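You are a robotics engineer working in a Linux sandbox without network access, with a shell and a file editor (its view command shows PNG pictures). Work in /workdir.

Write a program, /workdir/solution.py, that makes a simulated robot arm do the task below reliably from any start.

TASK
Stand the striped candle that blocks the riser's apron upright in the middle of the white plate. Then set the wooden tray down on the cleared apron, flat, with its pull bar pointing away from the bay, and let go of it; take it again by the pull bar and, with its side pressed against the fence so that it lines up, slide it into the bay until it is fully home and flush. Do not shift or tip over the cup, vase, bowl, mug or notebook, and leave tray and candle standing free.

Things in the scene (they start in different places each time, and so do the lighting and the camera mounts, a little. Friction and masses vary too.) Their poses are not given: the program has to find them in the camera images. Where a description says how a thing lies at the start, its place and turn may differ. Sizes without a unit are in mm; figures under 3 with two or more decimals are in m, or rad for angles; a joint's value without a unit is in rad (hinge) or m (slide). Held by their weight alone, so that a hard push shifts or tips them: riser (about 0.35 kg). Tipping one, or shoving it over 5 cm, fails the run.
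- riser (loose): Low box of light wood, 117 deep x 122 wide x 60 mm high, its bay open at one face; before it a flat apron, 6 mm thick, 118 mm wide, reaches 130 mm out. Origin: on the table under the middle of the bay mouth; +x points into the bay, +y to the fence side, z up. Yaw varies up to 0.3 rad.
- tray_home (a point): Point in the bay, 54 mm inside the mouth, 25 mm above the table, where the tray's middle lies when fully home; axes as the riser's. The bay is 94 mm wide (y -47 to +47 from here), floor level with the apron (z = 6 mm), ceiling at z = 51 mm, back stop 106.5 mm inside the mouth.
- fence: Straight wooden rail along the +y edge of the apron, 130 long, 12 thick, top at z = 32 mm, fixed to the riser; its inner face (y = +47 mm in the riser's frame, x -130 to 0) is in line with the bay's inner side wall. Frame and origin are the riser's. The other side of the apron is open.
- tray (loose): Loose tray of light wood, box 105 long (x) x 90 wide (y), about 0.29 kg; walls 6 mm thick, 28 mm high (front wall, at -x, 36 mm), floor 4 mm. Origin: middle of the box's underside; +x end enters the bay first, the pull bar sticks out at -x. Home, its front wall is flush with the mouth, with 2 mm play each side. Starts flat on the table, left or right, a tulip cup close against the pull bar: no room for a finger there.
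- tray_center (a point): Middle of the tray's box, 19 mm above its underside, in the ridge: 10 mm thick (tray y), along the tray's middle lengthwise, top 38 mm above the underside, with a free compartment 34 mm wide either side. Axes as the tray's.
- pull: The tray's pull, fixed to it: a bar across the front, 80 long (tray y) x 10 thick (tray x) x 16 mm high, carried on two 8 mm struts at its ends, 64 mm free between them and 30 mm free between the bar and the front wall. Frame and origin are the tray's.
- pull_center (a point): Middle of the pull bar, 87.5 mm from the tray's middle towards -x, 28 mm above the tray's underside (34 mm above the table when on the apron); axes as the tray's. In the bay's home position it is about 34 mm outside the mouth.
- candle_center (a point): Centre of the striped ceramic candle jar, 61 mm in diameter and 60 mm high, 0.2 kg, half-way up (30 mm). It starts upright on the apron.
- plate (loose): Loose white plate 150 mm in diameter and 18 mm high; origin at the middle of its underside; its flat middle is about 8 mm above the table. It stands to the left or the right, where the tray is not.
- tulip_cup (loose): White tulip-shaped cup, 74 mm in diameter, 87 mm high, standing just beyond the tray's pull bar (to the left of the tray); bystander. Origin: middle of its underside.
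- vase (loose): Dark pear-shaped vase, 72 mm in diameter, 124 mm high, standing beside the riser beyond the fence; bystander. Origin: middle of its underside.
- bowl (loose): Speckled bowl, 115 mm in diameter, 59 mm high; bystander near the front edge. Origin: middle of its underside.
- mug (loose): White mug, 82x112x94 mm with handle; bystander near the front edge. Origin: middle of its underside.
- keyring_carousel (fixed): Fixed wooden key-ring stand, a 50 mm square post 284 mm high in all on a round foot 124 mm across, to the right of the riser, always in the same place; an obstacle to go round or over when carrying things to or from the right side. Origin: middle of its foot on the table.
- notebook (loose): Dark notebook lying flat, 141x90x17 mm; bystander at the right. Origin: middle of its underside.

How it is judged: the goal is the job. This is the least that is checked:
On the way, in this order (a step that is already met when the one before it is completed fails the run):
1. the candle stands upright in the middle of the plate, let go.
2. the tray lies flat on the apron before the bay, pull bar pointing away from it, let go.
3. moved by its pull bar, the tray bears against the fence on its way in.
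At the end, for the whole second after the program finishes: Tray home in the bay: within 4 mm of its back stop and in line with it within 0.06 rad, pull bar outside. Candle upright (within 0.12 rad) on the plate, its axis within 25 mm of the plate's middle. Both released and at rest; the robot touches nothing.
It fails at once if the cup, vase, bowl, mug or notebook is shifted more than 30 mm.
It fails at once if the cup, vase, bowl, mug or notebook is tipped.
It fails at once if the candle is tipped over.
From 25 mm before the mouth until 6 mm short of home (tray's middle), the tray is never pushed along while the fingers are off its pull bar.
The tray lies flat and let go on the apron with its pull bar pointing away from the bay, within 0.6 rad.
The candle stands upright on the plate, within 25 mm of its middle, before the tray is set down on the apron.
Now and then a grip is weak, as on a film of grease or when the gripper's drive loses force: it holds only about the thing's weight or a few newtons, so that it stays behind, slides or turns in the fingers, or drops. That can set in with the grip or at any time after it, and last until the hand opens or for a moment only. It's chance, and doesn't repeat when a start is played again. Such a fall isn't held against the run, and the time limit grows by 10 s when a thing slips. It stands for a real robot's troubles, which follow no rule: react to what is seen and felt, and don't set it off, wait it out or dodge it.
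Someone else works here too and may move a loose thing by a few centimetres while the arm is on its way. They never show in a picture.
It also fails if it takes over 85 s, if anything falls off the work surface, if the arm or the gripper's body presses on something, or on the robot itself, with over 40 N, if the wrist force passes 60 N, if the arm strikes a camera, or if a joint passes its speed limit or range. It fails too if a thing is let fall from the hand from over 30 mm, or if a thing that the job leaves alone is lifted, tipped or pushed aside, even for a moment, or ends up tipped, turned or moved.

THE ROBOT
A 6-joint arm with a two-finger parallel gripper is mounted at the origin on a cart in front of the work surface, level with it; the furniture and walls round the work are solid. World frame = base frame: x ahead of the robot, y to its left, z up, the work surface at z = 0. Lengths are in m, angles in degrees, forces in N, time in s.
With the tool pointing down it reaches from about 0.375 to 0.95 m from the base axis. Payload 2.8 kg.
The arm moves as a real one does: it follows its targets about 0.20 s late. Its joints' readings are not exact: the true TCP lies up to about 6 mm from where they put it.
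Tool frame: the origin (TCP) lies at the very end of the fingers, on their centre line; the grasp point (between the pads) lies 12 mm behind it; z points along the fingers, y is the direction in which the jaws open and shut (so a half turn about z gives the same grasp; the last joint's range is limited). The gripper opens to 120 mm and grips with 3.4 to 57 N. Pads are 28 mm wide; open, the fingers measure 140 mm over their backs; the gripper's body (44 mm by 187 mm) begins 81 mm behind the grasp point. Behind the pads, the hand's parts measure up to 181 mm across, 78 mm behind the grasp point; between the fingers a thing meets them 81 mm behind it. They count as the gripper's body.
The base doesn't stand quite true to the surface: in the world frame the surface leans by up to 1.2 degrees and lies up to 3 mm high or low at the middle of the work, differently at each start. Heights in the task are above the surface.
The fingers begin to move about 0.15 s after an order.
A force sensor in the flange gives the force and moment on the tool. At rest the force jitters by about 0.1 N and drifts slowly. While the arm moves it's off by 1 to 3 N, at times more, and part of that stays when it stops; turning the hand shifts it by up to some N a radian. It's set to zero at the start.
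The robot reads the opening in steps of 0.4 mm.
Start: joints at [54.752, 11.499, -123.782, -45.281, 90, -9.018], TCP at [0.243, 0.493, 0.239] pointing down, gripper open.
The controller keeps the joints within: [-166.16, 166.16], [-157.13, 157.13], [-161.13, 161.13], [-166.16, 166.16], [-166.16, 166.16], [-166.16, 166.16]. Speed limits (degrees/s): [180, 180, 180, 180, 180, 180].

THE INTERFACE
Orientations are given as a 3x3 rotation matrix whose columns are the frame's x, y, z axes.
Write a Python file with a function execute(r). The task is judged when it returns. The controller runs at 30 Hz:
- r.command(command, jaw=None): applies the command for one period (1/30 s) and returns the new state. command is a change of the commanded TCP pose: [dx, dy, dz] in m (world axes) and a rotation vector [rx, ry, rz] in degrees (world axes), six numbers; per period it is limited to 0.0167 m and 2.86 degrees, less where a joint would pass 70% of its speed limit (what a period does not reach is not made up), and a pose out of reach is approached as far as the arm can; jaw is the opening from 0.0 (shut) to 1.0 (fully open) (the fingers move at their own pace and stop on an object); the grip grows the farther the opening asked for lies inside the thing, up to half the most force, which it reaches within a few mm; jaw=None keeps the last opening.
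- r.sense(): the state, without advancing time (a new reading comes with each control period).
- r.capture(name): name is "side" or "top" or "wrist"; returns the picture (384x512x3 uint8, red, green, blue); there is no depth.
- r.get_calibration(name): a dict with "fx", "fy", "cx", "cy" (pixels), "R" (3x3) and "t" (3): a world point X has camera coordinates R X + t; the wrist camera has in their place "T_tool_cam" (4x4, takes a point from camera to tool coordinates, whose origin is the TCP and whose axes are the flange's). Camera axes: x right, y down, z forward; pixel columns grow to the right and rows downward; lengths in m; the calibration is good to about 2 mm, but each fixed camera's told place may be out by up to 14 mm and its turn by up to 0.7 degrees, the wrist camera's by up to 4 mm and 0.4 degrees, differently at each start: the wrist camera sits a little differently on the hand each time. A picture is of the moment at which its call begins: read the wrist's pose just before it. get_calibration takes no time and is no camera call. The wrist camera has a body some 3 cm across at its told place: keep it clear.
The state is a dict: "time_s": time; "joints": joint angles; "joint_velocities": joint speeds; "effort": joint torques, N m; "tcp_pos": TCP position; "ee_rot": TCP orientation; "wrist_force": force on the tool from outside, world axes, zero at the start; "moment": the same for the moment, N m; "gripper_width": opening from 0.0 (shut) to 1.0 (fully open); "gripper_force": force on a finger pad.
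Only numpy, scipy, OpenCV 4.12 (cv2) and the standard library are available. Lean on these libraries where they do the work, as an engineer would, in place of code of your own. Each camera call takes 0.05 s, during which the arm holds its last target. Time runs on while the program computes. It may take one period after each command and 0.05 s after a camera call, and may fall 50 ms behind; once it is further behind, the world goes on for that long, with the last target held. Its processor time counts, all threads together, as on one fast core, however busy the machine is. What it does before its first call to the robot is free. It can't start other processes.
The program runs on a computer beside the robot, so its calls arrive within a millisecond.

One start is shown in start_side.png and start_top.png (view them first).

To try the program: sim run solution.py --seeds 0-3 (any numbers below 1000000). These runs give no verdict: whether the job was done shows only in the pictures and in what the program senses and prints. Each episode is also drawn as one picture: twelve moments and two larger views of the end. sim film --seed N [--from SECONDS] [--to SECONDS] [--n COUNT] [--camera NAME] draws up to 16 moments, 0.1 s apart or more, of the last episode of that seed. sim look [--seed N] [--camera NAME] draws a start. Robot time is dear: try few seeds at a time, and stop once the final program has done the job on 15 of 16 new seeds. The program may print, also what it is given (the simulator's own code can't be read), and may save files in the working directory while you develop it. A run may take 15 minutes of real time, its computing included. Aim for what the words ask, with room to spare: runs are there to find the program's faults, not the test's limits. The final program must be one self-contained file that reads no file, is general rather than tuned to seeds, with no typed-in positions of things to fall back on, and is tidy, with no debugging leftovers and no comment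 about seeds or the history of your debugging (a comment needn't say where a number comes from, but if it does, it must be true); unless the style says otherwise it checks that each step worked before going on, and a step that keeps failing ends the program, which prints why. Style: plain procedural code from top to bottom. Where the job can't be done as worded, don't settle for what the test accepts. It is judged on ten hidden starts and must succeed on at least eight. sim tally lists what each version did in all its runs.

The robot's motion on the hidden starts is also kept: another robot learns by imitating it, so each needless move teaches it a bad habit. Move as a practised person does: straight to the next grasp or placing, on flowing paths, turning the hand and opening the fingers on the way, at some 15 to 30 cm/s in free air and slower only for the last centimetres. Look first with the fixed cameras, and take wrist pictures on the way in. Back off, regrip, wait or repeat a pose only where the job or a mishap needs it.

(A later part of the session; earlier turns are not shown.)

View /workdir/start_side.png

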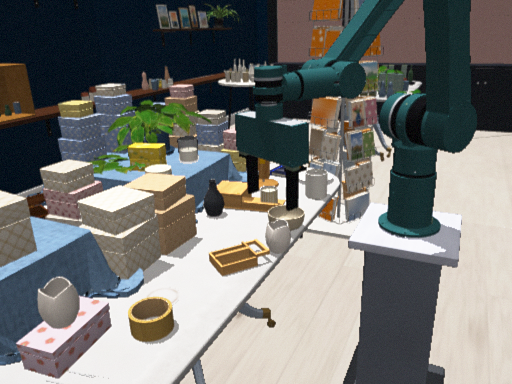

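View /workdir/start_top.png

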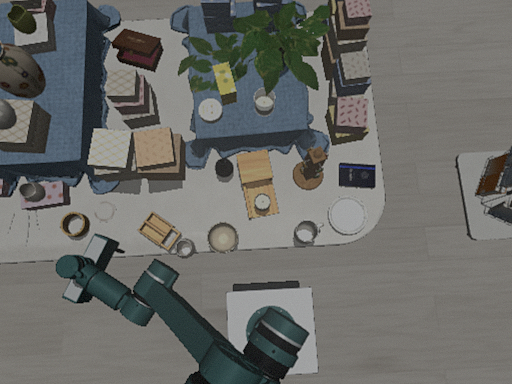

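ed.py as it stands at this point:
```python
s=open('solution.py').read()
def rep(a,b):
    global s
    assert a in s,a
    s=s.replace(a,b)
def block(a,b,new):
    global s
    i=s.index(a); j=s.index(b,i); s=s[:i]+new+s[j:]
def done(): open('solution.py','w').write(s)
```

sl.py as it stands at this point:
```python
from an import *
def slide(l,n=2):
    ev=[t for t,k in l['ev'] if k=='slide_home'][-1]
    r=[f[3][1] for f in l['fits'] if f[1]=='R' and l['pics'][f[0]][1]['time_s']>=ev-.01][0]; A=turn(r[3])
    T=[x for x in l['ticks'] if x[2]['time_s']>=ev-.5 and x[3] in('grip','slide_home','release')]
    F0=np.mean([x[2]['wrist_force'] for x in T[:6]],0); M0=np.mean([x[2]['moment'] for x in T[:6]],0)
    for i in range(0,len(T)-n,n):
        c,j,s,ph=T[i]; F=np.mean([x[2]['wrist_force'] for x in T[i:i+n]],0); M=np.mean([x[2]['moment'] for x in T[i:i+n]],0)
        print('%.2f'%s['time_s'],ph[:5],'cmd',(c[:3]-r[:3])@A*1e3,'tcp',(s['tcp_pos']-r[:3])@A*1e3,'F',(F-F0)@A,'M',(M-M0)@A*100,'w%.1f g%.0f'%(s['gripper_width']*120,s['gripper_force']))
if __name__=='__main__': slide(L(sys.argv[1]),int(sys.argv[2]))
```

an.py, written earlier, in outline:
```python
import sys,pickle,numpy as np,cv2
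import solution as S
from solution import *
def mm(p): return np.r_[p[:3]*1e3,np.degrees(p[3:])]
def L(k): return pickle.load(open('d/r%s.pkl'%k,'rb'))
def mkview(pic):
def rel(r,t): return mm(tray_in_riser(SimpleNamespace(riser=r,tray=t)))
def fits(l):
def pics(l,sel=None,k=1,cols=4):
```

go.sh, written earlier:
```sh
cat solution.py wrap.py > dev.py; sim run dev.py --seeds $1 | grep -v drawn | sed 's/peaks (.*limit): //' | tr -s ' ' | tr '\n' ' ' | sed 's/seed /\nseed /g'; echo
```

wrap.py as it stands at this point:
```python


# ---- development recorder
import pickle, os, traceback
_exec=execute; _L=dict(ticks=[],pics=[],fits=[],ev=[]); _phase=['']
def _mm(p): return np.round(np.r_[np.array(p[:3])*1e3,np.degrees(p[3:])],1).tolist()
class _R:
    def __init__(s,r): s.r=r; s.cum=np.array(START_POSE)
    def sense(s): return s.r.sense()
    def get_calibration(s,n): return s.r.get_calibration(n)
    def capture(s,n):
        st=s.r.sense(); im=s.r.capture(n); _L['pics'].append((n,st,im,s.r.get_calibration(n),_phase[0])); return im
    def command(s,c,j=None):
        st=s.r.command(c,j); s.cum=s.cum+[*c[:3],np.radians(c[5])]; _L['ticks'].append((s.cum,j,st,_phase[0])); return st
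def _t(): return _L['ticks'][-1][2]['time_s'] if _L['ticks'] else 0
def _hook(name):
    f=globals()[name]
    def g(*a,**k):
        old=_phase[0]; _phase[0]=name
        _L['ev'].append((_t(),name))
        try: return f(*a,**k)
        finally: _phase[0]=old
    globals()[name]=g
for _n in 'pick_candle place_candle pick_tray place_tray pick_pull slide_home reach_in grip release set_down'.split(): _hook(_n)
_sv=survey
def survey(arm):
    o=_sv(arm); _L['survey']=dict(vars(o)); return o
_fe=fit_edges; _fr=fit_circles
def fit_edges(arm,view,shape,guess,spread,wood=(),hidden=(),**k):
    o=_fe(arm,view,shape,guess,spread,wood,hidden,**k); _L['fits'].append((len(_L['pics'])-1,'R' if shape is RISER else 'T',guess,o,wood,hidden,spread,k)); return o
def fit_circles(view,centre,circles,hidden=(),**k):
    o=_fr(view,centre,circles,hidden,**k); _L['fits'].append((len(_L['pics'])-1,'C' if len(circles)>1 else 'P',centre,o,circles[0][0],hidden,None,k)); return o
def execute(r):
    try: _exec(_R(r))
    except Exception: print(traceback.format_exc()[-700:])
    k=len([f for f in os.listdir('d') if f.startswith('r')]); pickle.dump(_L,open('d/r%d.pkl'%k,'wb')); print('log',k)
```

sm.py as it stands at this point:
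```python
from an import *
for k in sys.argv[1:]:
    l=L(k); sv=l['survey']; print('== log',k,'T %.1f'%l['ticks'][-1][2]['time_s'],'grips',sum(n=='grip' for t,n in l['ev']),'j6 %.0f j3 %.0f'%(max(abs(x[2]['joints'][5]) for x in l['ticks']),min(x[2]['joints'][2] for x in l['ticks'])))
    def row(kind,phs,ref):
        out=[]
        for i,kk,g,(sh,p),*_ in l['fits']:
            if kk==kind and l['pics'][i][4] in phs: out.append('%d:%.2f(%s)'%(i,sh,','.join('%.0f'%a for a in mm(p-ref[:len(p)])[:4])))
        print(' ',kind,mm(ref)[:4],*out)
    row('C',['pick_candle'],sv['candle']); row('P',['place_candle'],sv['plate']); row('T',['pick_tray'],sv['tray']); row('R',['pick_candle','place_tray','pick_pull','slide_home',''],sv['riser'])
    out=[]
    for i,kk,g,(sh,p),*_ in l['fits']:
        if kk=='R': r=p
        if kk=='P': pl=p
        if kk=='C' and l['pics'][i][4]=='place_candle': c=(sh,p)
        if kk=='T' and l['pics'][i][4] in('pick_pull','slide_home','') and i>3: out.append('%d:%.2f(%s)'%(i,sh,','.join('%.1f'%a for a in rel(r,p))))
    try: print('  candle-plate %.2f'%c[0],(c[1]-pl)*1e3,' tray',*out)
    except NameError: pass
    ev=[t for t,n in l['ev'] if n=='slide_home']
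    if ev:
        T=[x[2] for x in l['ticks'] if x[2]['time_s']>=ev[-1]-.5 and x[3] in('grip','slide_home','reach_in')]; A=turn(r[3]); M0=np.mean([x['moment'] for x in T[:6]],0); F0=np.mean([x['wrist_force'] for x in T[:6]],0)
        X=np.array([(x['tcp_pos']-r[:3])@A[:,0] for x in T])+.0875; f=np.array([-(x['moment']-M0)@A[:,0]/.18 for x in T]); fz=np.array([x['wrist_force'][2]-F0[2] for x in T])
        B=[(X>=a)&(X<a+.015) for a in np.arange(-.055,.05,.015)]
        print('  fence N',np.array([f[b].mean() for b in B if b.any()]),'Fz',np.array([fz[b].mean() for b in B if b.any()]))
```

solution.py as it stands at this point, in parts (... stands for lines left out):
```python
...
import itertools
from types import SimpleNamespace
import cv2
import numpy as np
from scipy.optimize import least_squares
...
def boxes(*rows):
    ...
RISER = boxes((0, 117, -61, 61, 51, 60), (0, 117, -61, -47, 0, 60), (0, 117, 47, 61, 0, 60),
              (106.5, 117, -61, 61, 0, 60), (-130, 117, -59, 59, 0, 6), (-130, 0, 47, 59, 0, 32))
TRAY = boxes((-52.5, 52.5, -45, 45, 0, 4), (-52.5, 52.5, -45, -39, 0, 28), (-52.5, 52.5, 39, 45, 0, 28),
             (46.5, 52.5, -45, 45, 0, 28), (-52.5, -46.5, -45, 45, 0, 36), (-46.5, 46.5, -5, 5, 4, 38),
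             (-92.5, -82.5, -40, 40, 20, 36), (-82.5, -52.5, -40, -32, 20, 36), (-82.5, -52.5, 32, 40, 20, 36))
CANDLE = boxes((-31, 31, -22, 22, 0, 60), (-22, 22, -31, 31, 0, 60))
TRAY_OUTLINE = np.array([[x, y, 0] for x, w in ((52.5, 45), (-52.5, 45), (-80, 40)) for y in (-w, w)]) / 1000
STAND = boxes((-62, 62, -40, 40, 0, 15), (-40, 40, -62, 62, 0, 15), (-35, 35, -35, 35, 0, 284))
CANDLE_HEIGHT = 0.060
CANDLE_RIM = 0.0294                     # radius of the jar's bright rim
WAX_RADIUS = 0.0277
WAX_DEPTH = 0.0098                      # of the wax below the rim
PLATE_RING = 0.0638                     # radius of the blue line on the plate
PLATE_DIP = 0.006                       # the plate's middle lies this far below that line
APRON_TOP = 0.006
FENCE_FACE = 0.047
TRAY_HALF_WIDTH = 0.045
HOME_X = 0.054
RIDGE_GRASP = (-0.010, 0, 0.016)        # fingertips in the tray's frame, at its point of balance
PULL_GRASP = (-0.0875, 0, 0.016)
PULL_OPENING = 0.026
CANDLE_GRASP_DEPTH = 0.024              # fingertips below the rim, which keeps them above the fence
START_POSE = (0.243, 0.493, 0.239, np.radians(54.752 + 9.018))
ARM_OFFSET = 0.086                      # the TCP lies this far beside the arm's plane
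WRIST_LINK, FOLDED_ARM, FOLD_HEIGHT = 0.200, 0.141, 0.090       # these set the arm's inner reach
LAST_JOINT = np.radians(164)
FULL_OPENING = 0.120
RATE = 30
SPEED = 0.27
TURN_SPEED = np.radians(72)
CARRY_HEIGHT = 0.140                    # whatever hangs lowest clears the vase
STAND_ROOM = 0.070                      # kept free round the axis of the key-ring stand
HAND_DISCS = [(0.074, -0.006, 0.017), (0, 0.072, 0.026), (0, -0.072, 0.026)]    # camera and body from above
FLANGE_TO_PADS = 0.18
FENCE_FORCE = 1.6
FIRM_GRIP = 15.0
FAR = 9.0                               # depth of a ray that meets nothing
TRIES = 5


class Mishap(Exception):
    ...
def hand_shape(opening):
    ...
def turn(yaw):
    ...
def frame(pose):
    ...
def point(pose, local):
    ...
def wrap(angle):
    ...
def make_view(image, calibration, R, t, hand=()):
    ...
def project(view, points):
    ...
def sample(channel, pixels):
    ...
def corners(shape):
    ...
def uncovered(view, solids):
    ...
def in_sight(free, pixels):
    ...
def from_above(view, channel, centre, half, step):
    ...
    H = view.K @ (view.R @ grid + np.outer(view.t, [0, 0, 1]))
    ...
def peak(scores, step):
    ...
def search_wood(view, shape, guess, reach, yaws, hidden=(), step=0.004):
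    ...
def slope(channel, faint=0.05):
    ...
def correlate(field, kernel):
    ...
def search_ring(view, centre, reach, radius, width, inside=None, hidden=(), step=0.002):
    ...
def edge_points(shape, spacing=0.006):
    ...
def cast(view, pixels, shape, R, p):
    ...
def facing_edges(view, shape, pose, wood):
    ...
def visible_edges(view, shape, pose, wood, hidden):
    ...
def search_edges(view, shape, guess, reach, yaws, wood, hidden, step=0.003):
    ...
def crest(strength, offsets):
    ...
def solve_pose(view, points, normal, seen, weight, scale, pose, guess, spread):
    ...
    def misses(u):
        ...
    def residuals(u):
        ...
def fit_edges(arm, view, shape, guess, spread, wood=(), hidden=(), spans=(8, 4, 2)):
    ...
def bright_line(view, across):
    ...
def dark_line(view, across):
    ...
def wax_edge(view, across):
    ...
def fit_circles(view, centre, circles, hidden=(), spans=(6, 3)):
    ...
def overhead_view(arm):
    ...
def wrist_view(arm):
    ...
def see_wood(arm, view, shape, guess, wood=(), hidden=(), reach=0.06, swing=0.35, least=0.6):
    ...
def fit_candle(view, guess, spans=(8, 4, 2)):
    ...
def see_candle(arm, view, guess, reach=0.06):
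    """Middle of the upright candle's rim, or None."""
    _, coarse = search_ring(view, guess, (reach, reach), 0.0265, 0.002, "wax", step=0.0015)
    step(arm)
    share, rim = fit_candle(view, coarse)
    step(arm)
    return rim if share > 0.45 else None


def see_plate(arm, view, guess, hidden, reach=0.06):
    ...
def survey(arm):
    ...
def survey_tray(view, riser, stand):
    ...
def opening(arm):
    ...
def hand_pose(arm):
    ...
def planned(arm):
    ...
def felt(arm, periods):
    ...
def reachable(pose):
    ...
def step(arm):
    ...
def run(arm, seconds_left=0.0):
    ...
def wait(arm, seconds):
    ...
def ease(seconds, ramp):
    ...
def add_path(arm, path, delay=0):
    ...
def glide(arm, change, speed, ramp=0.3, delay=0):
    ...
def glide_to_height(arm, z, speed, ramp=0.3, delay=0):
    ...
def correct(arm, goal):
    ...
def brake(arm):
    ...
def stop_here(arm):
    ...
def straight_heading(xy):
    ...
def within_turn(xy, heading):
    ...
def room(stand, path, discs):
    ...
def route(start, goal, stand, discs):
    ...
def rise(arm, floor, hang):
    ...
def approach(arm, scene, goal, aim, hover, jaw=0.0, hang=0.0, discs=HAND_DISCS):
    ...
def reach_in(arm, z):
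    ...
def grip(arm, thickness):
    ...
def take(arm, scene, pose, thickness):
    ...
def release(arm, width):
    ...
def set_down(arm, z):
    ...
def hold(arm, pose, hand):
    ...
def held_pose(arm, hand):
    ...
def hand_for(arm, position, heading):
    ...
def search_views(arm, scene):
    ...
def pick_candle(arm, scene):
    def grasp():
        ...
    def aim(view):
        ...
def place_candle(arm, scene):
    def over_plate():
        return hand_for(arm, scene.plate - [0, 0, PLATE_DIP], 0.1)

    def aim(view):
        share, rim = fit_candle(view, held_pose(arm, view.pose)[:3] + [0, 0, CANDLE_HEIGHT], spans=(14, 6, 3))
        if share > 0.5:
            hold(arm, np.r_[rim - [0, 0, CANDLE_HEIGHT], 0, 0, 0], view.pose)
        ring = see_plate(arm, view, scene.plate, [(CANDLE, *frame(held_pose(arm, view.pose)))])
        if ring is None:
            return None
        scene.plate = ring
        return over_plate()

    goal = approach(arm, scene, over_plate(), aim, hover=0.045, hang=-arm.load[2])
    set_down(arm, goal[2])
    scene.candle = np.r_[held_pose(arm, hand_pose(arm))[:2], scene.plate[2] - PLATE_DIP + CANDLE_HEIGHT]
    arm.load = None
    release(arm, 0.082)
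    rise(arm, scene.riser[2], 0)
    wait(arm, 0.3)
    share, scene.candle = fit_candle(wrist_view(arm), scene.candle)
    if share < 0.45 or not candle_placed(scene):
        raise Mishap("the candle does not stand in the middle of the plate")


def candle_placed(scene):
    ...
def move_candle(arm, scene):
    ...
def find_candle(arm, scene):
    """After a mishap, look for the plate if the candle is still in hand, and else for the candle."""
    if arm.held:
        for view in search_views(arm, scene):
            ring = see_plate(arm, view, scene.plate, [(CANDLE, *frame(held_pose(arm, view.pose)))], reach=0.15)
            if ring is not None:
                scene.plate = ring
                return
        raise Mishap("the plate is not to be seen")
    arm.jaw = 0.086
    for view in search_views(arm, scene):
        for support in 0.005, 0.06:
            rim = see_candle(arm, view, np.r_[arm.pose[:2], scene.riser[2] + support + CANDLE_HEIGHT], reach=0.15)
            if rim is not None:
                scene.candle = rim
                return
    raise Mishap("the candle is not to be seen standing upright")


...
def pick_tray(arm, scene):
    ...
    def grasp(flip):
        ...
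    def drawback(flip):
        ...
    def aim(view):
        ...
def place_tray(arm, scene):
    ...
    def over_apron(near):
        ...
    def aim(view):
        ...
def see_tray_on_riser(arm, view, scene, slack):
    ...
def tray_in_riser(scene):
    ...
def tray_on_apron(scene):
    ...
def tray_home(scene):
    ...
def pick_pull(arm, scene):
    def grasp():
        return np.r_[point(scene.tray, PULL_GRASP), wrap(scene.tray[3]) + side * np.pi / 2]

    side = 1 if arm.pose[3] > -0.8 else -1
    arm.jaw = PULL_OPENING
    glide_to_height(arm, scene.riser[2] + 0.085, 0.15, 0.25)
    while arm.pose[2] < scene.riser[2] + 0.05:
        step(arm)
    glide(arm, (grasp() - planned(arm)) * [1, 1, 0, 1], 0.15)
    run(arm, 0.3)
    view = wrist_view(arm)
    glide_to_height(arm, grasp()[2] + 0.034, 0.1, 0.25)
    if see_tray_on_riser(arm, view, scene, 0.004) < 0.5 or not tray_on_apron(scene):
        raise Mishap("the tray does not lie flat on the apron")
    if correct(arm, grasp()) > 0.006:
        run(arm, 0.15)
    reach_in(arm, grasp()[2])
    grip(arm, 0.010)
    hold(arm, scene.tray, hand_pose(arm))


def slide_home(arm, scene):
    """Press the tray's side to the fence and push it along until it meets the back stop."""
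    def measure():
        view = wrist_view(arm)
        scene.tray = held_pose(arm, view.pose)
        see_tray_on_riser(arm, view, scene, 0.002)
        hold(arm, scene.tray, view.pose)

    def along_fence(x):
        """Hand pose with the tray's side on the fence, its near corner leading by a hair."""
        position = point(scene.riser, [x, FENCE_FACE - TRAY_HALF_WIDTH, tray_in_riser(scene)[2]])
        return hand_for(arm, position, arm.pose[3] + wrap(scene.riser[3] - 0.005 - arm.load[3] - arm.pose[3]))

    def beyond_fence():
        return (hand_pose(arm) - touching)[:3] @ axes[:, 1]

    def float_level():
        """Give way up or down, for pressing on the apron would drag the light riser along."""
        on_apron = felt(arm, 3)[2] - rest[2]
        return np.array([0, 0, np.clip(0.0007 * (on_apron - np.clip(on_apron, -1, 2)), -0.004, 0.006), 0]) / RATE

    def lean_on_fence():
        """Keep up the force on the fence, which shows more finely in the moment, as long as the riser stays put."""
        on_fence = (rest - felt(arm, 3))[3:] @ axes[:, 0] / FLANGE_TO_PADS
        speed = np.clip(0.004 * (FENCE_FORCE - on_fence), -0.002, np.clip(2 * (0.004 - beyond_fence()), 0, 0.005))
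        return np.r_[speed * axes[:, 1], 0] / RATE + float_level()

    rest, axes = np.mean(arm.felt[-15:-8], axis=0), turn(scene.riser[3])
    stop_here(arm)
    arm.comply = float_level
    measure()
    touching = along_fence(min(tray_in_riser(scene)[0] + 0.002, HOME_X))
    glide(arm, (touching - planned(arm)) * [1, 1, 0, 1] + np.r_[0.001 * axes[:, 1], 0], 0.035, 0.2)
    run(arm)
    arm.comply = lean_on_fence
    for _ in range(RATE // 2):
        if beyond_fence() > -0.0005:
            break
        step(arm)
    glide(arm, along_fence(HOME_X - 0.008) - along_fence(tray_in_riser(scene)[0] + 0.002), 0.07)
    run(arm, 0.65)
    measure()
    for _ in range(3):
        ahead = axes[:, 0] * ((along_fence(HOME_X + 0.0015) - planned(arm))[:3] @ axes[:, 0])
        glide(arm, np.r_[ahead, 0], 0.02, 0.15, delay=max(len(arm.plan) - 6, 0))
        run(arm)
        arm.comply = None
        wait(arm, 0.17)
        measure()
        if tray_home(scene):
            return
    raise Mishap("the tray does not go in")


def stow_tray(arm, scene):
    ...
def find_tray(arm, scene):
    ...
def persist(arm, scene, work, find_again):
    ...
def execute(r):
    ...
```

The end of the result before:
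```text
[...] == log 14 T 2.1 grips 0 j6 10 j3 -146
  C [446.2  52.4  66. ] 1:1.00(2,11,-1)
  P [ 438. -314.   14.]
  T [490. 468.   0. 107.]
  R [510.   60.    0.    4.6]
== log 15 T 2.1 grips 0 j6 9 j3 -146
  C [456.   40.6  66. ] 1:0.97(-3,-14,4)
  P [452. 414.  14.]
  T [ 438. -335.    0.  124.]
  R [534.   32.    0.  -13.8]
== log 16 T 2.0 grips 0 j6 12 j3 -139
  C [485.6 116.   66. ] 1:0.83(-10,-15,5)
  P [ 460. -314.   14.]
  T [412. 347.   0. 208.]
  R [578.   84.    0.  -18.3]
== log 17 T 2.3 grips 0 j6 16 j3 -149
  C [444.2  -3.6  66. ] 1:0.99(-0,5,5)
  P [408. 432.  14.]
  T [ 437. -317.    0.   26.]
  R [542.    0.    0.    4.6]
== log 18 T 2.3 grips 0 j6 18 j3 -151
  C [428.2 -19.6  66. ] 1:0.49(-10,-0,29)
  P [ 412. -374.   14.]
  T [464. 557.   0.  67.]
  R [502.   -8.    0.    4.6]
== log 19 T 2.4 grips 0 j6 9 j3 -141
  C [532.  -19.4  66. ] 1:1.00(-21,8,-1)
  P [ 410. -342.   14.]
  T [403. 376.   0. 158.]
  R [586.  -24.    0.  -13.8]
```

```bash
cd /workdir; sed -i 's/def fit_edges(arm,view,shape,guess,spread,wood=(),hidden=(),\*\*k):/def fit_edges(arm,view,shape,guess,spread,wood=(),hidden=(),spans=(8,4,2)):\n    k=dict(spans=spans)/' wrap.py; python3 - <<'E'
from ed import *
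rep("return rim if share > 0.45 else None","return rim if share > 0.5 and abs(rim[2] - guess[2]) < 0.02 else None")
rep("for support in 0.005, 0.06:","for support in 0.005, 0.03, 0.06:")
done()
E
sh go.sh 3 && python3 sm.py 20
```

```text

seed 3: ran (27.7 s, 0.22 s of it while the program computed)  {'wrist_N': 11.81, 'joint_speed': 0.4}; upsets: ['plate was moved 25 mm at 5.5 s']  printed:  Done: the candle stands on the plate and the tray is home.  log 20 1 run 
== log 20 T 26.3 grips 3 j6 97 j3 -158
  C [446.2  52.4  66. ] 1:1.00(3,11,-0) 2:0.99(2,9,-6)
  P [ 438. -314.   14.] 3:0.94(-27,31,-8) 4:0.95(-26,32,-8)
  T [490. 468.   0. 107.] 6:0.58(1,-2,-4,0) 6:0.95(-3,9,-3,0) 7:0.91(-2,9,-1,0)
  R [510.   60.    0.    4.6] 1:0.94(-1,8,-7,-2) 1:0.93(-1,8,-7,-2) 2:0.99(-3,10,-4,-2) 8:0.73(-2,8,-6,-2) 9:0.96(-3,9,-5,-2) 9:0.65(-20,9,-5,-2) 10:0.81(-2,11,-5,-2) 11:0.68(-2,12,-4,-3) 11:0.34(-2,25,-5,-2) 12:0.74(-1,16,-4,-3) 13:0.63(1,19,-4,-2) 13:0.64(2,20,-1,-2) 14:0.94(-0,17,-5,-3)
  candle-plate 0.99 [ 0.3 -1.5 53.6]  tray 10:0.83(-61.3,-4.5,6.6,0.0) 11:0.58(-60.3,-18.2,7.6,0.2) 12:0.61(-2.1,2.4,8.5,-0.0) 13:0.48(52.6,-0.7,4.5,-0.7) 14:0.56(54.4,2.3,8.5,-0.1)
  fence N [0.7 1.  1.  1.1 1.2 1.3 1.3 1.3] Fz [-1.2 -1.5 -1.4 -1.7 -1.4 -0.7 -1.1 -1. ]
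```

```bash
cd /workdir; python3 - <<'E'
from ed import *
rep("speed = np.clip(0.004 * (FENCE_FORCE - on_fence), -0.002, np.clip(2 * (0.004 - beyond_fence()), 0, 0.005))","speed = np.clip(min(0.003 * (FENCE_FORCE - on_fence), 1.2 * (0.004 - beyond_fence())), -0.002, 0.004)")
rep("np.clip(on_apron, -1, 2)","np.clip(on_apron, 0, 2.5)")
rep("FENCE_FORCE = 1.6","FENCE_FORCE = 1.5")
done()
t=open('sm.py').read()
t=t.replace("for i,kk,g,(sh,p),*_ in l['fits']:\n        if kk=='R': r=p","for i,kk,g,(sh,p),w,*_ in l['fits']:\n        if kk=='T' and w: r=np.r_[w[0][2],np.arctan2(w[0][1][1,0],w[0][1][0,0]),-w[0][1][1,2],w[0][1][0,2]]")
open('sm.py','w').write(t)
E
for s in 18 21 23 38 45; do sh go.sh $s; done; python3 sm.py 21 22 23 24 25
```

```text

seed 18: ran (29.72 s, 0.21 s of it while the program computed)  {'wrist_N': 8.1, 'joint_speed': 0.41}; upsets: ['plate was moved 35 mm at 6.1 s']  printed:  Done: the candle stands on the plate and the tray is home.  log 21 1 run 

seed 21: ran (27.57 s, 0.23 s of it while the program computed)  {'wrist_N': 11.04, 'joint_speed': 0.49}  printed:  Done: the candle stands on the plate and the tray is home.  log 22 1 run 

seed 23: ran (27.36 s, 0.28 s of it while the program computed)  {'wrist_N': 9.56, 'joint_speed': 0.41}; upsets: ['plate was moved 27 mm at 0.7 s']  printed:  Done: the candle stands on the plate and the tray is home.  log 23 1 run 

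seed 38: ran (29.79 s, 0.31 s of it while the program computed)  {'wrist_N': 9.96, 'joint_speed': 0.42}; upsets: ['plate was moved 34 mm at 5.9 s']  printed:  Done: the candle stands on the plate and the tray is home.  log 24 1 run 

seed 45: ran (28.38 s, 0.13 s of it while the program computed)  {'wrist_N': 9.57, 'joint_speed': 0.39}  printed:  Done: the candle stands on the plate and the tray is home.  log 25 1 run 
== log 21 T 28.4 grips 3 j6 165 j3 -156
  C [456.   40.6  66. ] 1:0.99(-3,-14,4) 2:1.00(-3,-13,1)
  P [452. 414.  14.] 3:1.00(-10,-2,2) 4:1.00(22,14,1)
  T [ 438. -335.    0.  124.] 6:0.29(0,-9,1,0) 6:0.83(-10,-18,-3,0) 7:0.89(-9,-14,-2,0)
  R [534.   32.    0.  -13.8] 1:0.21(-6,0,-2,-0) 1:0.77(-10,-19,-2,1) 2:0.97(-12,-14,-0,1) 8:0.91(-8,-10,0,1) 9:0.99(-9,-12,4,0) 10:0.62(-9,-14,1,-0) 10:0.25(-6,-1,10,0) 11:0.54(-7,-13,-1,2) 11:0.35(-5,0,2,1) 12:0.79(-4,-10,1,-0) 13:0.74(-2,-9,2,1) 13:0.72(-2,-8,2,0) 14:0.87(-3,-10,1,0) 14:0.91(-3,-10,1,0)
  candle-plate 0.99 [ 1.   1.5 53.7]  tray 10:0.79(-67.0,-13.7,5.9,-9.1) 11:0.75(-66.4,-13.5,9.0,-10.9) 12:0.61(-2.9,0.7,7.8,1.3) 13:0.75(53.3,-1.3,5.8,0.3) 14:0.74(54.2,0.3,6.6,0.8)
  fence N [ 0.8  0.4  0.1  0.2  0.6  1.1  0.9 -0.1] Fz [-2.  -2.  -2.1 -1.8 -0.6 -0.4 -0.6 -0.3]
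== log 22 T 26.2 grips 3 j6 164 j3 -149
  C [485.6 116.   66. ] 1:0.83(-10,-15,5) 2:0.99(-11,-19,2)
  P [ 460. -314.   14.] 3:1.00(-14,-23,7) 4:1.00(-14,-23,4)
  T [412. 347.   0. 208.] 6:0.30(5,-8,-2,2) 6:0.97(-17,-20,-3,1) 7:0.95(-15,-21,-1,1)
  R [578.   84.    0.  -18.3] 1:0.09(3,-0,1,2) 1:0.82(-19,-16,-1,2) 2:0.99(-21,-16,-2,2) 8:0.00(-21,-16,-2,2) 8:0.00(21,-19,-2,-2) 9:1.00(-27,-15,-3,2) 10:0.86(-22,-11,0,2) 11:0.90(-22,-12,2,1) 11:0.40(-17,-1,-2,1) 12:0.84(-20,-8,-3,0) 13:0.85(-19,-7,-4,1) 13:0.28(-14,7,-3,1) 14:0.95(-18,-8,-3,1)
  candle-plate 0.99 [ 0.1 -0.6 53.7]  tray 10:0.89(-62.8,-10.3,4.1,-0.1) 11:0.83(-62.1,-9.9,3.8,0.6) 12:0.72(-1.2,0.6,7.4,0.5) 13:0.74(55.4,2.2,7.9,0.1) 14:0.88(54.6,1.8,7.3,0.1)
  fence N [0.2 0.1 0.2 0.2 0.2 0.2 0.7 0.6] Fz [-3.  -2.6 -1.2 -0.3  0.9 -2.8 -3.1  2.8]
== log 23 T 25.9 grips 3 j6 110 j3 -154
  C [444.2  -3.6  66. ] 1:0.99(-0,5,5) 2:1.00(-1,5,4)
  P [408. 432.  14.] 3:1.00(15,24,-3) 4:1.00(16,24,-2)
  T [ 437. -317.    0.   26.] 6:0.92(-2,11,6,2) 7:0.90(-0,12,8,2)
  R [542.    0.    0.    4.6] 1:0.85(-7,5,3,2) 2:0.96(-8,6,3,1) 8:0.93(-7,8,2,2) 9:0.97(-9,6,3,1) 9:0.76(-37,3,3,2) 10:0.69(-6,7,2,2) 10:0.90(-6,8,4,1) 11:0.79(-6,10,5,1) 12:0.84(-5,11,4,1) 13:0.77(-4,11,1,2) 14:0.92(-3,11,2,1)
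  candle-plate 1.00 [ 0.4  1.7 52.4]  tray 10:0.83(-62.2,-6.3,6.0,-0.3) 11:0.61(-61.0,-7.0,5.4,-1.0) 12:0.57(-0.6,1.9,4.9,-0.3) 13:0.66(54.5,0.8,8.7,-0.7) 14:0.65(54.3,1.5,8.0,-0.1)
  fence N [1.6 1.5 1.6 1.9 2.1 2.  1.8 0.8] Fz [-2.8  1.2  4.4  4.4  4.8  3.6  1.2 -0.6]
== log 24 T 28.5 grips 3 j6 115 j3 -160
  C [428.2 -19.6  66. ] 1:0.51(-10,1,30) 2:0.67(-11,-15,2)
  P [ 412. -374.   14.] 3:0.97(-17,-35,4) 4:1.00(-16,-35,5)
  T [464. 557.   0.  67.] 6:0.46(-4,4,-12,1) 6:0.97(-12,-17,-12,1) 7:0.86(-11,-16,-10,1)
  R [502.   -8.    0.    4.6] 2:0.30(-7,-7,10,-1) 2:1.00(-16,-13,-2,-0) 8:0.88(-15,-18,-4,-1) 9:0.98(-17,-13,-1,-0) 9:0.63(-33,-14,-1,-0) 10:0.73(-14,-12,-1,-0) 10:0.74(-13,-12,-1,-0) 11:0.73(-11,-12,-3,-1) 11:0.33(-12,2,-2,-0) 12:0.80(-12,-10,-2,-1) 13:0.76(-12,-8,-2,-0) 14:0.92(-12,-9,-2,-1)
  candle-plate 0.85 [ 3.9  0.1 51.6]  tray 10:0.92(-62.2,-6.2,6.3,-0.0) 11:0.82(-61.6,-5.6,8.8,0.2) 12:0.78(-0.7,1.7,6.8,-0.3) 13:0.64(55.0,-0.1,6.7,-0.7) 14:0.86(54.5,1.2,8.2,0.2)
  fence N [1.1 1.2 1.4 1.6 1.8 2.  1.5 1. ] Fz [-1.9 -1.8 -1.5 -1.3 -0.7  0.5  0.3  1.2]
== log 25 T 27.1 grips 3 j6 123 j3 -151
  C [532.  -19.4  66. ] 1:1.00(-21,8,-1) 2:1.00(-21,8,-1)
  P [ 410. -342.   14.] 3:1.00(-11,25,1) 4:1.00(-11,25,-0)
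  T [403. 376.   0. 158.] 6:0.48(-5,3,-3,-0) 6:0.97(-17,8,-3,-0) 7:0.90(-17,7,-0,-0)
  R [586.  -24.    0.  -13.8] 1:0.60(-4,4,-4,1) 1:0.95(-21,9,-3,1) 2:0.96(-21,10,-3,1) 8:0.67(-19,5,-7,0) 8:0.67(-19,5,-7,0) 9:0.91(-22,10,-3,1) 9:0.89(-47,15,-3,1) 10:0.90(-21,10,-3,1) 11:0.76(-20,10,-4,0) 12:0.78(-18,15,-2,-0) 13:0.79(-16,16,-4,0) 14:0.90(-16,15,-4,-0)
  candle-plate 1.00 [ 1.3 -1.4 52.6]  tray 10:0.84(-60.2,-7.6,5.9,0.2) 11:0.71(-59.7,-7.9,7.0,0.4) 12:0.64(-1.5,0.1,4.4,0.4) 13:0.67(54.7,-0.9,6.8,-0.5) 14:0.79(53.9,0.7,5.5,0.2)
  fence N [0.9 0.9 0.3 0.3 0.3 0.2 0.1 0.5] Fz [-2.5 -2.3 -1.   0.   2.4 -0.8 -2.1  5.2]
```

```bash
cd /workdir; python3 sl.py 22 3; python3 sl.py 25 3; python3 -c "
from an import *
for k,t in ((20,5.5),(21,6.1),(24,5.9),(11,5.8)):
  l=L(k); s=min(l['ticks'],key=lambda x:abs(x[2]['time_s']-t))[2]; print(k,np.linalg.norm(s['tcp_pos']-l['survey']['plate'])*1e3,[round(p[1]['time_s'],1) for p in l['pics'][3:5]])"
```

```text
20.62 grip cmd [-150.5  -10.2   20.4] tcp [-149.7  -10.4   27.5] F [ 0.1  0.2 -0.1] M [-0.7  0.5 -0.8] w26.2 g0
20.72 grip cmd [-150.5  -10.2   20.4] tcp [-149.7  -10.3   23.4] F [-0.1 -0.2  0.1] M [ 0.7 -0.5  0.8] w26.2 g0
20.82 grip cmd [-150.5  -10.2   20.4] tcp [-150.    -9.9   21.7] F [-0.6 -0.5  1.4] M [-3.8 13.9  1.9] w12.3 g0
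20.97 slide cmd [-150.5  -10.2   21.2] tcp [-150.1   -9.7   21.1] F [-1.9 -0.5  5.8] M [-17.6  34.3  -2.5] w9.7 g29
21.07 slide cmd [-150.5  -10.2   21.3] tcp [-150.1   -9.7   21. ] F [-1.5 -0.2  5.8] M [-17.2  29.1  -3.3] w9.7 g28
21.17 slide cmd [-150.5  -10.2   21.5] tcp [-150.    -9.7   21. ] F [-1.4 -0.3  5.4] M [-16.2  24.3  -2.6] w9.7 g28
21.27 slide cmd [-150.5  -10.2   21.7] tcp [-150.    -9.7   21. ] F [-1.1 -0.3  5.6] M [-15.9  25.2  -3. ] w9.7 g29
21.37 slide cmd [-150.5  -10.    21.9] tcp [-150.    -9.7   21. ] F [-1.4 -0.4  5.5] M [-16.   26.   -2.8] w9.7 g28
21.47 slide cmd [-150.2   -7.9   22.1] tcp [-150.    -9.7   21. ] F [-1.1 -0.8  5.1] M [-20.9  17.6  -2.2] w9.7 g28
21.57 slide cmd [-149.7   -4.6   22.3] tcp [-149.9   -9.2   21. ] F [-0.8 -1.8  5.4] M [-33.4   8.4  -6.1] w9.7 g29
21.67 slide cmd [-149.2   -1.3   22.5] tcp [-149.5   -7.1   21. ] F [-0.8 -1.7  4.8] M [-28.2  -3.2  -5.9] w9.7 g29
21.77 slide cmd [-148.6    2.1   22.6] tcp [-149.3   -4.1   21. ] F [-0.3 -1.8  2.9] M [-21.3  -4.8  -5.1] w9.7 g29
21.87 slide cmd [-148.3    4.1   22.7] tcp [-149.3   -0.9   21. ] F [ 0.3 -0.9  0.5] M [-9.7  6.  -1.7] w9.7 g29
21.97 slide cmd [-148.3    4.4   22.7] tcp [-149.4    2.1   21.2] F [ 0.1 -0.3 -1.9] M [-3.9 13.5 -1.1] w9.7 g28
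22.07 slide cmd [-148.3    4.8   22.6] tcp [-149.4    3.5   21.2] F [ 0.3 -0.7 -2.7] M [-4.9 19.8  1. ] w9.7 g29
22.17 slide cmd [-146.9    5.2   22.4] tcp [-149.3    4.3   21.4] F [-0.4 -0.8 -3.6] M [-2.5 22.1  0. ] w9.7 g28
22.27 slide cmd [-142.3    5.5   22.1] tcp [-148.5    4.9   21.5] F [-0.6 -0.9 -3.5] M [-3.9 23.5 -0.7] w9.7 g28
22.37 slide cmd [-135.6    5.8   21.7] tcp [-146.3    5.7   21.3] F [-1.1 -1.  -3.2] M [-12.8  26.2  -9.6] w9.7 g29
22.47 slide cmd [-128.7    5.9   21.4] tcp [-142.2    7.3   21.2] F [-0.5 -0.7 -2.8] M [-8.3 28.4 -5.9] w9.7 g29
22.57 slide cmd [-121.8    5.9   21.1] tcp [-135.9    8.1   21.1] F [-0.8 -0.2 -2.6] M [-4.7 20.9 -5.2] w9.7 g29
22.67 slide cmd [-114.8    5.8   20.8] tcp [-128.8    7.9   20.8] F [-0.2  0.2 -2.7] M [ 1.  20.6 -0.5] w9.7 g28
22.77 slide cmd [-107.9    5.8   20.5] tcp [-121.7    7.2   20.5] F [-0.8  0.  -2.3] M [-0.8 21.9 -1.6] w9.7 g28
22.87 slide cmd [-101.     5.9   20.2] tcp [-114.6    6.8   20.3] F [-0.9  0.1 -1.9] M [-1.8 20.8 -1.7] w9.7 g29
22.97 slide cmd [-94.1   6.   20. ] tcp [-107.5    6.6   20. ] F [-1.  -0.  -1.3] M [-2.3 21.9 -1.2] w9.7 g28
23.07 slide cmd [-87.2   6.1  19.8] tcp [-100.4    6.6   19.8] F [-0.8  0.3 -0.1] M [-3.5 24.  -1.4] w9.7 g28
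23.17 slide cmd [-80.2   6.3  19.6] tcp [-93.4   6.7  19.6] F [-1.6  0.1  0.3] M [-3.2 24.6 -2.1] w9.7 g28
23.32 slide cmd [-73.3   6.4  19.6] tcp [-83.1   6.9  19.4] F [-1.1  0.1  0. ] M [-2.9 20.8 -2.1] w9.7 g28
23.42 slide cmd [-66.4   6.6  19.5] tcp [-77.8   7.   19.2] F [-1.7  0.3  1.7] M [-2.8 30.3 -1.5] w9.7 g29
23.52 slide cmd [-59.5   6.7  19.4] tcp [-72.2   7.1  19.1] F [-1.4  0.3  1.3] M [-2.9 27.6 -1.7] w9.7 g28
23.62 slide cmd [-52.5   6.8  19.3] tcp [-65.8   7.2  19. ] F [-1.6  0.  -0.9] M [-0.3 23.3 -0.7] w9.7 g28
23.72 slide cmd [-46.2   7.   19.2] tcp [-59.1   7.2  19. ] F [-0.6  0.1 -2.8] M [-3. 23. -3.] w9.7 g28
23.82 slide cmd [-42.2   7.1  18.9] tcp [-52.2   7.3  19.4] F [-0.9 -0.2 -2.9] M [-9.1 19.9 -8.8] w9.7 g28
23.92 slide cmd [-39.7   7.3  18.7] tcp [-45.9   7.3  20. ] F [-0.6 -0.8 -2.8] M [-13.5  21.7 -11. ] w9.7 g29
24.02 slide cmd [-37.8   7.4  18.5] tcp [-41.7   7.7  20.5] F [-0.9 -0.5 -2.6] M [-12.5  20.2 -10.8] w9.7 g29
24.12 slide cmd [-35.8   7.6  18.3] tcp [-39.    7.8  20.1] F [-0.6 -0.5 -2.7] M [-12.   21.   -9.1] w9.7 g29
24.22 slide cmd [-33.9   7.7  18.1] tcp [-37.5   7.8  19. ] F [-0.6 -0.6 -3.1] M [-12.   22.7  -9.8] w9.7 g29
24.32 slide cmd [-32.2   7.8  17.9] tcp [-35.6   7.9  18.4] F [-1.6 -0.4 -1.3] M [-12.9  26.  -12.1] w9.7 g29
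24.42 slide cmd [-32.1   7.8  17.8] tcp [-33.4   8.1  18.2] F [-1.9 -0.6  0.2] M [-13.8  37.9 -10.9] w9.7 g29
24.52 slide cmd [-32.1   7.8  17.8] tcp [-32.3   8.5  18.1] F [-3.  -0.5  2.9] M [-10.7  51.9  -6.4] w9.7 g29
24.67 slide cmd [-32.1   7.8  17.8] tcp [-31.8   8.6  18. ] F [-3.3 -0.5  4.6] M [-9.4 57.  -5.6] w9.7 g29
24.77 slide cmd [-32.1   7.8  17.8] tcp [-31.6   8.7  18. ] F [-3.5 -0.6  5. ] M [-8.5 59.  -4.4] w9.7 g29
24.87 slide cmd [-32.1   7.8  17.8] tcp [-31.6   8.7  18. ] F [-3.5 -0.4  5.2] M [-8.4 59.2 -5.3] w9.7 g29
24.97 slide cmd [-32.1   7.8  17.8] tcp [-31.6   8.7  18. ] F [-3.5 -0.3  5.2] M [-8.5 59.3 -4.9] w9.7 g29
25.07 relea cmd [-32.1   7.8  17.8] tcp [-31.6   8.7  18. ] F [-2.5 -0.3  3.6] M [-4.2 40.4 -2.9] w9.7 g29
21.72 grip cmd [-147.9   -8.3   25.2] tcp [-148.    -7.2   32.1] F [ 0.3 -0.1  0. ] M [0.3 0.4 0.1] w26.2 g0
21.82 grip cmd [-147.9   -8.3   25.2] tcp [-147.8   -7.2   28.2] F [-0.3  0.1 -0. ] M [-0.3 -0.4 -0.1] w26.2 g0
21.92 grip cmd [-147.9   -8.3   25.2] tcp [-147.8   -7.2   26.4] F [-0.9  0.2  2.4] M [-2.5 27.  -1.6] w12.3 g0
22.07 slide cmd [-147.9   -8.3   26. ] tcp [-147.6   -7.2   26. ] F [-1.4 -0.1  5.4] M [-2.7 31.5 -1.3] w9.7 g28
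22.17 slide cmd [-147.9   -8.3   26.2] tcp [-147.5   -7.1   25.9] F [-1.4 -0.3  5.4] M [-1.9 30.1 -0.5] w9.7 g28
22.27 slide cmd [-147.9   -8.3   26.5] tcp [-147.5   -7.1   25.9] F [-1.4 -0.3  5.4] M [-2.2 30.  -0.3] w9.7 g28
22.37 slide cmd [-147.9   -8.1   26.8] tcp [-147.5   -7.1   25.9] F [-1.4 -0.3  5.7] M [-2.1 29.3 -0.6] w9.7 g28
22.47 slide cmd [-147.6   -6.1   27. ] tcp [-147.5   -7.1   25.9] F [-1.5 -0.3  5.5] M [-2.8 29.7 -0.8] w9.7 g28
22.57 slide cmd [-147.1   -2.8   27.3] tcp [-147.5   -7.1   25.9] F [-1.1 -0.6  5.1] M [-9.9 29.2 -1.2] w9.7 g28
22.67 slide cmd [-146.6    0.4   27.6] tcp [-146.7   -6.2   25.9] F [-0.4 -1.6  4.6] M [-26.3   6.5  -5.8] w9.7 g28
22.77 slide cmd [-146.1    3.5   27.8] tcp [-146.3   -3.6   25.9] F [-0.1 -2.2  2.9] M [-25.1  -7.4  -4.2] w9.7 g28
22.87 slide cmd [-145.9    4.8   27.9] tcp [-146.4   -0.1   26. ] F [-0.2 -1.2  0.6] M [-13.2   0.2  -1.7] w9.7 g28
22.97 slide cmd [-145.9    4.9   27.9] tcp [-146.7    2.7   26.2] F [ 0.2 -0.9 -2.5] M [-12.4   4.6  -3.3] w9.7 g29
23.07 slide cmd [-145.7    5.2   27.8] tcp [-147.     4.3   26.3] F [-0.4 -0.3 -3.1] M [-9.9 17.9 -5.5] w9.7 g28
23.17 slide cmd [-143.4    5.5   27.6] tcp [-146.9    4.8   26.5] F [-0.8 -0.5 -3.5] M [-16.8  22.3  -8.3] w9.7 g28
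23.27 slide cmd [-137.8    5.7   27.4] tcp [-145.7    5.4   26.6] F [-1.  -0.5 -3. ] M [-14.4  25.7  -8.2] w9.7 g28
23.37 slide cmd [-130.9    5.9   27.1] tcp [-142.3    5.7   26.6] F [-1.2 -0.7 -3.4] M [-16.3  23.8  -8.5] w9.7 g29
23.47 slide cmd [-124.     6.1   26.8] tcp [-136.7    6.3   26.5] F [-0.9 -0.2 -3.4] M [-17.3  21.9  -9. ] w9.7 g28
23.57 slide cmd [-117.1    6.3   26.5] tcp [-130.2    6.8   26.4] F [-0.7 -0.5 -3. ] M [-16.5  22.6  -8.2] w9.7 g29
23.67 slide cmd [-110.1    6.4   26.2] tcp [-123.6    7.4   26.1] F [-0.1  0.1 -3.4] M [-18.1  22.4 -11.5] w9.7 g29
23.77 slide cmd [-103.2    6.4   25.9] tcp [-116.9    8.    25.8] F [-0.7 -0.4 -3.2] M [-18.5  24.8 -10.4] w9.7 g29
23.87 slide cmd [-96.3   6.4  25.6] tcp [-110.2    8.6   25.6] F [-0.5 -0.7 -2.3] M [-12.2  24.2  -6.8] w9.7 g29
23.97 slide cmd [-89.4   6.3  25.4] tcp [-103.     8.3   25.4] F [-0.8  0.1 -1.6] M [-3.9 20.5  0.1] w9.7 g28
24.07 slide cmd [-82.5   6.3  25.2] tcp [-95.8   7.8  25.3] F [-1.1  0.  -1.4] M [-5.7 20.2 -0.4] w9.7 g28
24.17 slide cmd [-75.6   6.3  25.1] tcp [-88.7   7.4  25.1] F [-1.6  0.3 -0.3] M [-5.6 18.7 -1.1] w9.7 g29
24.32 slide cmd [-68.7   6.4  24.9] tcp [-79.1   7.   24.9] F [-1.5  0.2  1.5] M [-5.8 25.9 -1.2] w9.7 g28
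24.42 slide cmd [-61.7   6.5  24.8] tcp [-73.9   7.   24.8] F [-1.7  0.3  1.9] M [-6.2 26.9 -0.8] w9.7 g28
24.52 slide cmd [-54.8   6.7  24.7] tcp [-67.5   7.   24.7] F [-1.8  0.6  0.9] M [-6.7 24.1 -1.8] w9.7 g28
24.62 slide cmd [-48.1   6.8  24.6] tcp [-60.9   7.1  24.7] F [-1.4  0.4 -0.7] M [-5.6 21.5 -1.3] w9.7 g28
24.72 slide cmd [-43.3   6.9  24.5] tcp [-54.3   7.2  24.7] F [-0.4  0.2 -3.1] M [-2.2 19.   0.1] w9.7 g28
24.82 slide cmd [-40.4   7.   24.4] tcp [-48.1   7.3  25.1] F [ 0.1  0.5 -3.9] M [-2.9 15.1 -1.1] w9.7 g28
24.92 slide cmd [-38.5   7.1  24.2] tcp [-43.1   7.5  25.7] F [-0.9  0.1 -3.7] M [-2.1 16.2 -0.1] w9.7 g28
25.02 slide cmd [-36.6   7.2  24. ] tcp [-39.8   7.7  25.9] F [ 0.1  0.4 -3.3] M [-1.3 16.4 -1.1] w9.7 g29
25.12 slide cmd [-34.7   7.3  23.8] tcp [-38.2   7.7  24.8] F [-1.   0.2 -2.6] M [-2.8 23.1 -0. ] w9.7 g28
25.22 slide cmd [-32.8   7.3  23.6] tcp [-36.1   7.8  24.3] F [-1.   0.2 -1. ] M [-6.5 20.8 -0.7] w9.7 g28
25.32 slide cmd [-31.7   7.4  23.6] tcp [-33.9   7.8  24.2] F [-2.1  0.3  2.3] M [-8.8 42.3 -3.7] w9.7 g28
25.42 slide cmd [-31.6   7.4  23.6] tcp [-32.2   8.   24.1] F [-3.4 -0.3  3.7] M [-8.1 48.6  0.6] w9.7 g28
25.52 slide cmd [-31.6   7.4  23.6] tcp [-31.3   8.   24. ] F [-3.5  0.2  5.3] M [-9.5 53.4 -2.2] w9.7 g28
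25.67 slide cmd [-31.6   7.4  23.6] tcp [-30.9   8.   24. ] F [-3.5  0.2  5.5] M [-9.6 54.1 -2.2] w9.7 g28
25.77 slide cmd [-31.6   7.4  23.6] tcp [-30.9   8.   24. ] F [-3.5  0.1  5.4] M [-10.1  54.9  -1.5] w9.7 g28
25.87 relea cmd [-31.6   7.4  23.6] tcp [-30.9   8.   24. ] F [-3.6  0.1  5.4] M [-9.6 55.9 -2.8] w9.7 g28
20 304.25774039918747 [5.9, 7.0]
21 208.8748276266419 [6.0, 6.9]
24 295.80422042986726 [6.3, 7.2]
11 184.85595114404495 [5.5, 6.4]
```

```bash
cd /workdir; python3 - <<'E'
from ed import *
block('    def float_level():','    glide(arm, along_fence(HOME_X - 0.008)','''    def lean():
        """Keep a light force on fence and apron: any more would take the loose riser along."""
        change = felt(arm, 3) - rest
        on_fence = -change[3:] @ axes[:, 0] / FLANGE_TO_PADS          # the moment reads finer than the force
        sideways = np.clip(0.003 * (FENCE_FORCE - on_fence), -0.002, np.clip(0.009 - beyond_fence(), 0, 0.004))
        upward = np.clip(0.0005 * (change[2] - np.clip(change[2], 3, 8)), -0.003, 0.003)
        return np.r_[axes @ [0, sideways, upward], 0] / RATE

    rest, axes = np.mean(arm.felt[-15:-8], axis=0), turn(scene.riser[3])
    stop_here(arm)
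    measure()
    touching = along_fence(min(tray_in_riser(scene)[0] + 0.002, HOME_X))
    glide(arm, (touching - planned(arm)) * [1, 1, 0, 1], 0.03, 0.2)
    run(arm)
    for _ in range(RATE // 2):
        if beyond_fence() > -0.002:
            break
        step(arm)
    arm.comply = lean
''')
rep("""    share, scene.candle = fit_candle(wrist_view(arm), scene.candle)
    if share""","""    view = wrist_view(arm)
    share, scene.candle = fit_candle(view, scene.candle)
    ring = see_plate(arm, view, scene.plate, [(CANDLE, np.eye(3), scene.candle - [0, 0, CANDLE_HEIGHT])], reach=0.04)
    if ring is not None:
        scene.plate = ring
    if share""")
rep("    wait(arm, 0.3)\n    view","    wait(arm, 0.2)\n    view")
done()
E
for s in 21 45 44 2; do sh go.sh $s; done; python3 sm.py 26 27 28 29
```

```text

seed 21: ran (28.77 s, 0.25 s of it while the program computed)  {'wrist_N': 15.3, 'joint_speed': 0.49}  printed:  Done: the candle stands on the plate and the tray is home.  log 26 1 run 

seed 45: ran (28.46 s, 0.21 s of it while the program computed)  {'wrist_N': 14.17, 'joint_speed': 0.39}  printed:  Done: the candle stands on the plate and the tray is home.  log 27 1 run 

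seed 44: ran (28.01 s, 0.19 s of it while the program computed)  {'wrist_N': 14.69, 'joint_speed': 0.56}  printed:  Done: the candle stands on the plate and the tray is home.  log 28 1 run 

seed 2: ran (26.89 s, 0.14 s of it while the program computed)  {'wrist_N': 11.47, 'joint_speed': 0.38}; upsets: ['plate was moved 19 mm at 5.7 s']  printed:  Done: the candle stands on the plate and the tray is home.  log 29 1 run 
== log 26 T 27.4 grips 4 j6 164 j3 -150
  C [485.6 116.   66. ] 1:0.86(-10,-16,5) 2:0.99(-11,-19,2)
  P [ 460. -314.   14.] 3:1.00(-14,-23,6) 4:1.00(-14,-23,4) 5:0.90(-14,-22,4)
  T [412. 347.   0. 208.] 6:0.40(2,-10,-3,1) 6:0.97(-17,-20,-3,0) 7:0.95(-16,-21,-1,1)
  R [578.   84.    0.  -18.3] 1:0.09(3,0,0,2) 1:0.84(-19,-16,-1,2) 2:0.99(-21,-16,-2,2) 8:0.00(-21,-16,-2,2) 8:0.00(9,-19,-2,-6) 9:0.95(-27,-15,-3,2) 10:0.90(-21,-11,-4,2) 10:0.37(-19,0,-0,2) 11:0.94(-21,-12,-3,1) 11:0.35(-17,-1,-3,1) 12:0.83(-18,-11,-7,1) 13:0.87(-18,-11,-6,1) 13:0.28(-12,3,-3,1) 14:0.96(-16,-11,-3,1)
  candle-plate 0.97 [ 0.3 -0.9 53.9]  tray 10:0.91(-63.2,-10.0,7.5,0.0) 11:0.87(-63.2,-9.3,8.2,0.5) 12:0.74(-6.8,2.4,11.2,-0.2) 13:0.68(56.8,2.4,13.0,-0.2) 14:0.84(54.2,2.2,8.9,-0.1)
  fence N [ 1.2  1.2  1.8  1.7  1.3  0.8 -0.1 -0.1] Fz [ 8.8  7.6  7.7  7.5  6.7  2.3 -3.4 -3.7]
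== log 27 T 27.1 grips 3 j6 123 j3 -151
  C [532.  -19.4  66. ] 1:1.00(-21,8,-0) 2:1.00(-21,8,-1)
  P [ 410. -342.   14.] 3:1.00(-11,25,1) 4:1.00(-11,25,0) 5:0.90(-11,25,-0)
  T [403. 376.   0. 158.] 6:0.50(-9,4,-2,-0) 6:1.00(-17,8,-3,-0) 7:0.94(-17,7,-1,-0)
  R [586.  -24.    0.  -13.8] 1:0.65(-4,4,-4,1) 1:0.94(-21,9,-3,1) 2:0.95(-22,10,-3,1) 8:0.70(-19,5,-7,0) 8:0.69(-19,5,-7,0) 9:0.93(-22,9,-3,1) 9:0.89(-47,15,-3,1) 10:0.94(-21,10,-3,1) 11:0.81(-20,9,-5,-0) 12:0.75(-18,10,-4,-0) 13:0.87(-18,10,-5,-0) 14:0.87(-16,10,-4,-0)
  candle-plate 1.00 [ 1.3 -1.7 52.7]  tray 10:0.83(-60.1,-8.1,5.6,0.1) 11:0.74(-59.6,-7.6,8.7,0.8) 12:0.59(-3.6,1.7,6.7,-0.4) 13:0.58(55.2,0.7,10.1,-0.2) 14:0.71(53.7,0.9,8.1,-0.5)
  fence N [2.  1.7 1.4 1.8 2.  1.4 0.1 0.1] Fz [11.7  9.6  9.   8.8  9.1  5.3 -1.2 -3.2]
== log 28 T 26.7 grips 3 j6 155 j3 -152
  C [476.   -6.6  66. ] 1:0.66(-14,-6,0) 2:1.00(-14,-4,-1)
  P [450. 428.  14.] 3:0.99(2,-5,-9) 4:1.00(4,-7,-9) 5:0.93(4,-7,-8)
  T [ 392. -320.    0.  129.] 6:0.32(-7,4,6,0) 6:0.65(-19,-8,-2,1) 7:0.43(-9,4,2,1) 7:0.98(-17,-2,2,1)
  R [562.   12.    0.   13.8] 1:0.63(4,-7,-6,-1) 1:0.84(-14,-11,-6,-1) 2:0.98(-16,-3,-2,0) 2:0.98(-16,-3,-2,0) 8:0.00(-16,-3,-2,0) 8:0.00(44,-57,-2,8) 9:0.00(-16,-3,-2,0) 9:0.95(-16,-8,-2,-1) 10:0.68(-15,-6,-1,-0) 10:0.70(-19,-3,-0,2) 11:0.83(-14,-4,-1,0) 12:0.78(-13,-3,-2,-0) 13:0.88(-12,-3,-2,-1) 14:0.90(-12,-3,-1,-0)
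  candle-plate 1.00 [-0.2  1.8 52.6]  tray 10:0.89(-60.1,-4.6,5.1,-0.2) 11:0.77(-59.3,-4.7,4.5,-0.8) 12:0.83(-2.7,3.2,5.7,0.3) 13:0.71(52.7,4.5,5.0,0.8) 14:0.66(53.2,4.3,4.4,0.6)
  fence N [0.6 1.3 1.5 1.3 1.6 1.6 1.7 1.7] Fz [12.2  9.9  9.2  8.3  9.4  9.5  9.   8.3]
== log 29 T 25.6 grips 3 j6 76 j3 -156
  C [500.   96.6  66. ] 1:1.00(-10,-7,-1) 2:1.00(-10,-6,-2)
  P [436. 352.  14.] 3:1.00(-25,-3,2) 4:1.00(-8,-12,0) 5:0.88(-8,-12,1)
  T [ 480. -310.    0.  274.] 6:0.37(3,-1,1,-0) 6:0.94(-17,-3,-8,-1) 7:0.96(-16,-1,-9,-1)
  R [586.   80.    0.  -13.8] 1:0.09(3,-2,3,-1) 1:0.93(-19,-13,-6,-1) 2:1.00(-21,-8,-4,-1) 8:0.78(-21,-4,-6,-1) 9:0.99(-21,-7,-5,-0) 9:0.64(-52,0,-5,-0) 10:0.74(-18,-8,-5,-1) 10:0.76(-18,-8,-4,-0) 11:0.87(-16,-9,-10,-1) 12:0.90(-15,-8,-5,-1) 13:0.83(-15,-8,-5,-1) 14:0.96(-14,-8,-4,-1)
  candle-plate 1.00 [ 1.6  1.  52. ]  tray 10:0.93(-60.3,-4.2,7.4,0.4) 11:0.88(-60.7,-3.3,12.5,0.2) 12:0.78(-4.5,1.8,7.0,0.0) 13:0.61(55.5,0.9,7.9,-0.1) 14:0.76(55.0,1.1,6.7,0.1)
  fence N [1.8 1.5 1.4 1.5 1.7 0.7 0.  0.1] Fz [ 9.3  8.   7.6  7.6  7.4  0.9 -3.3 -2.9]
```

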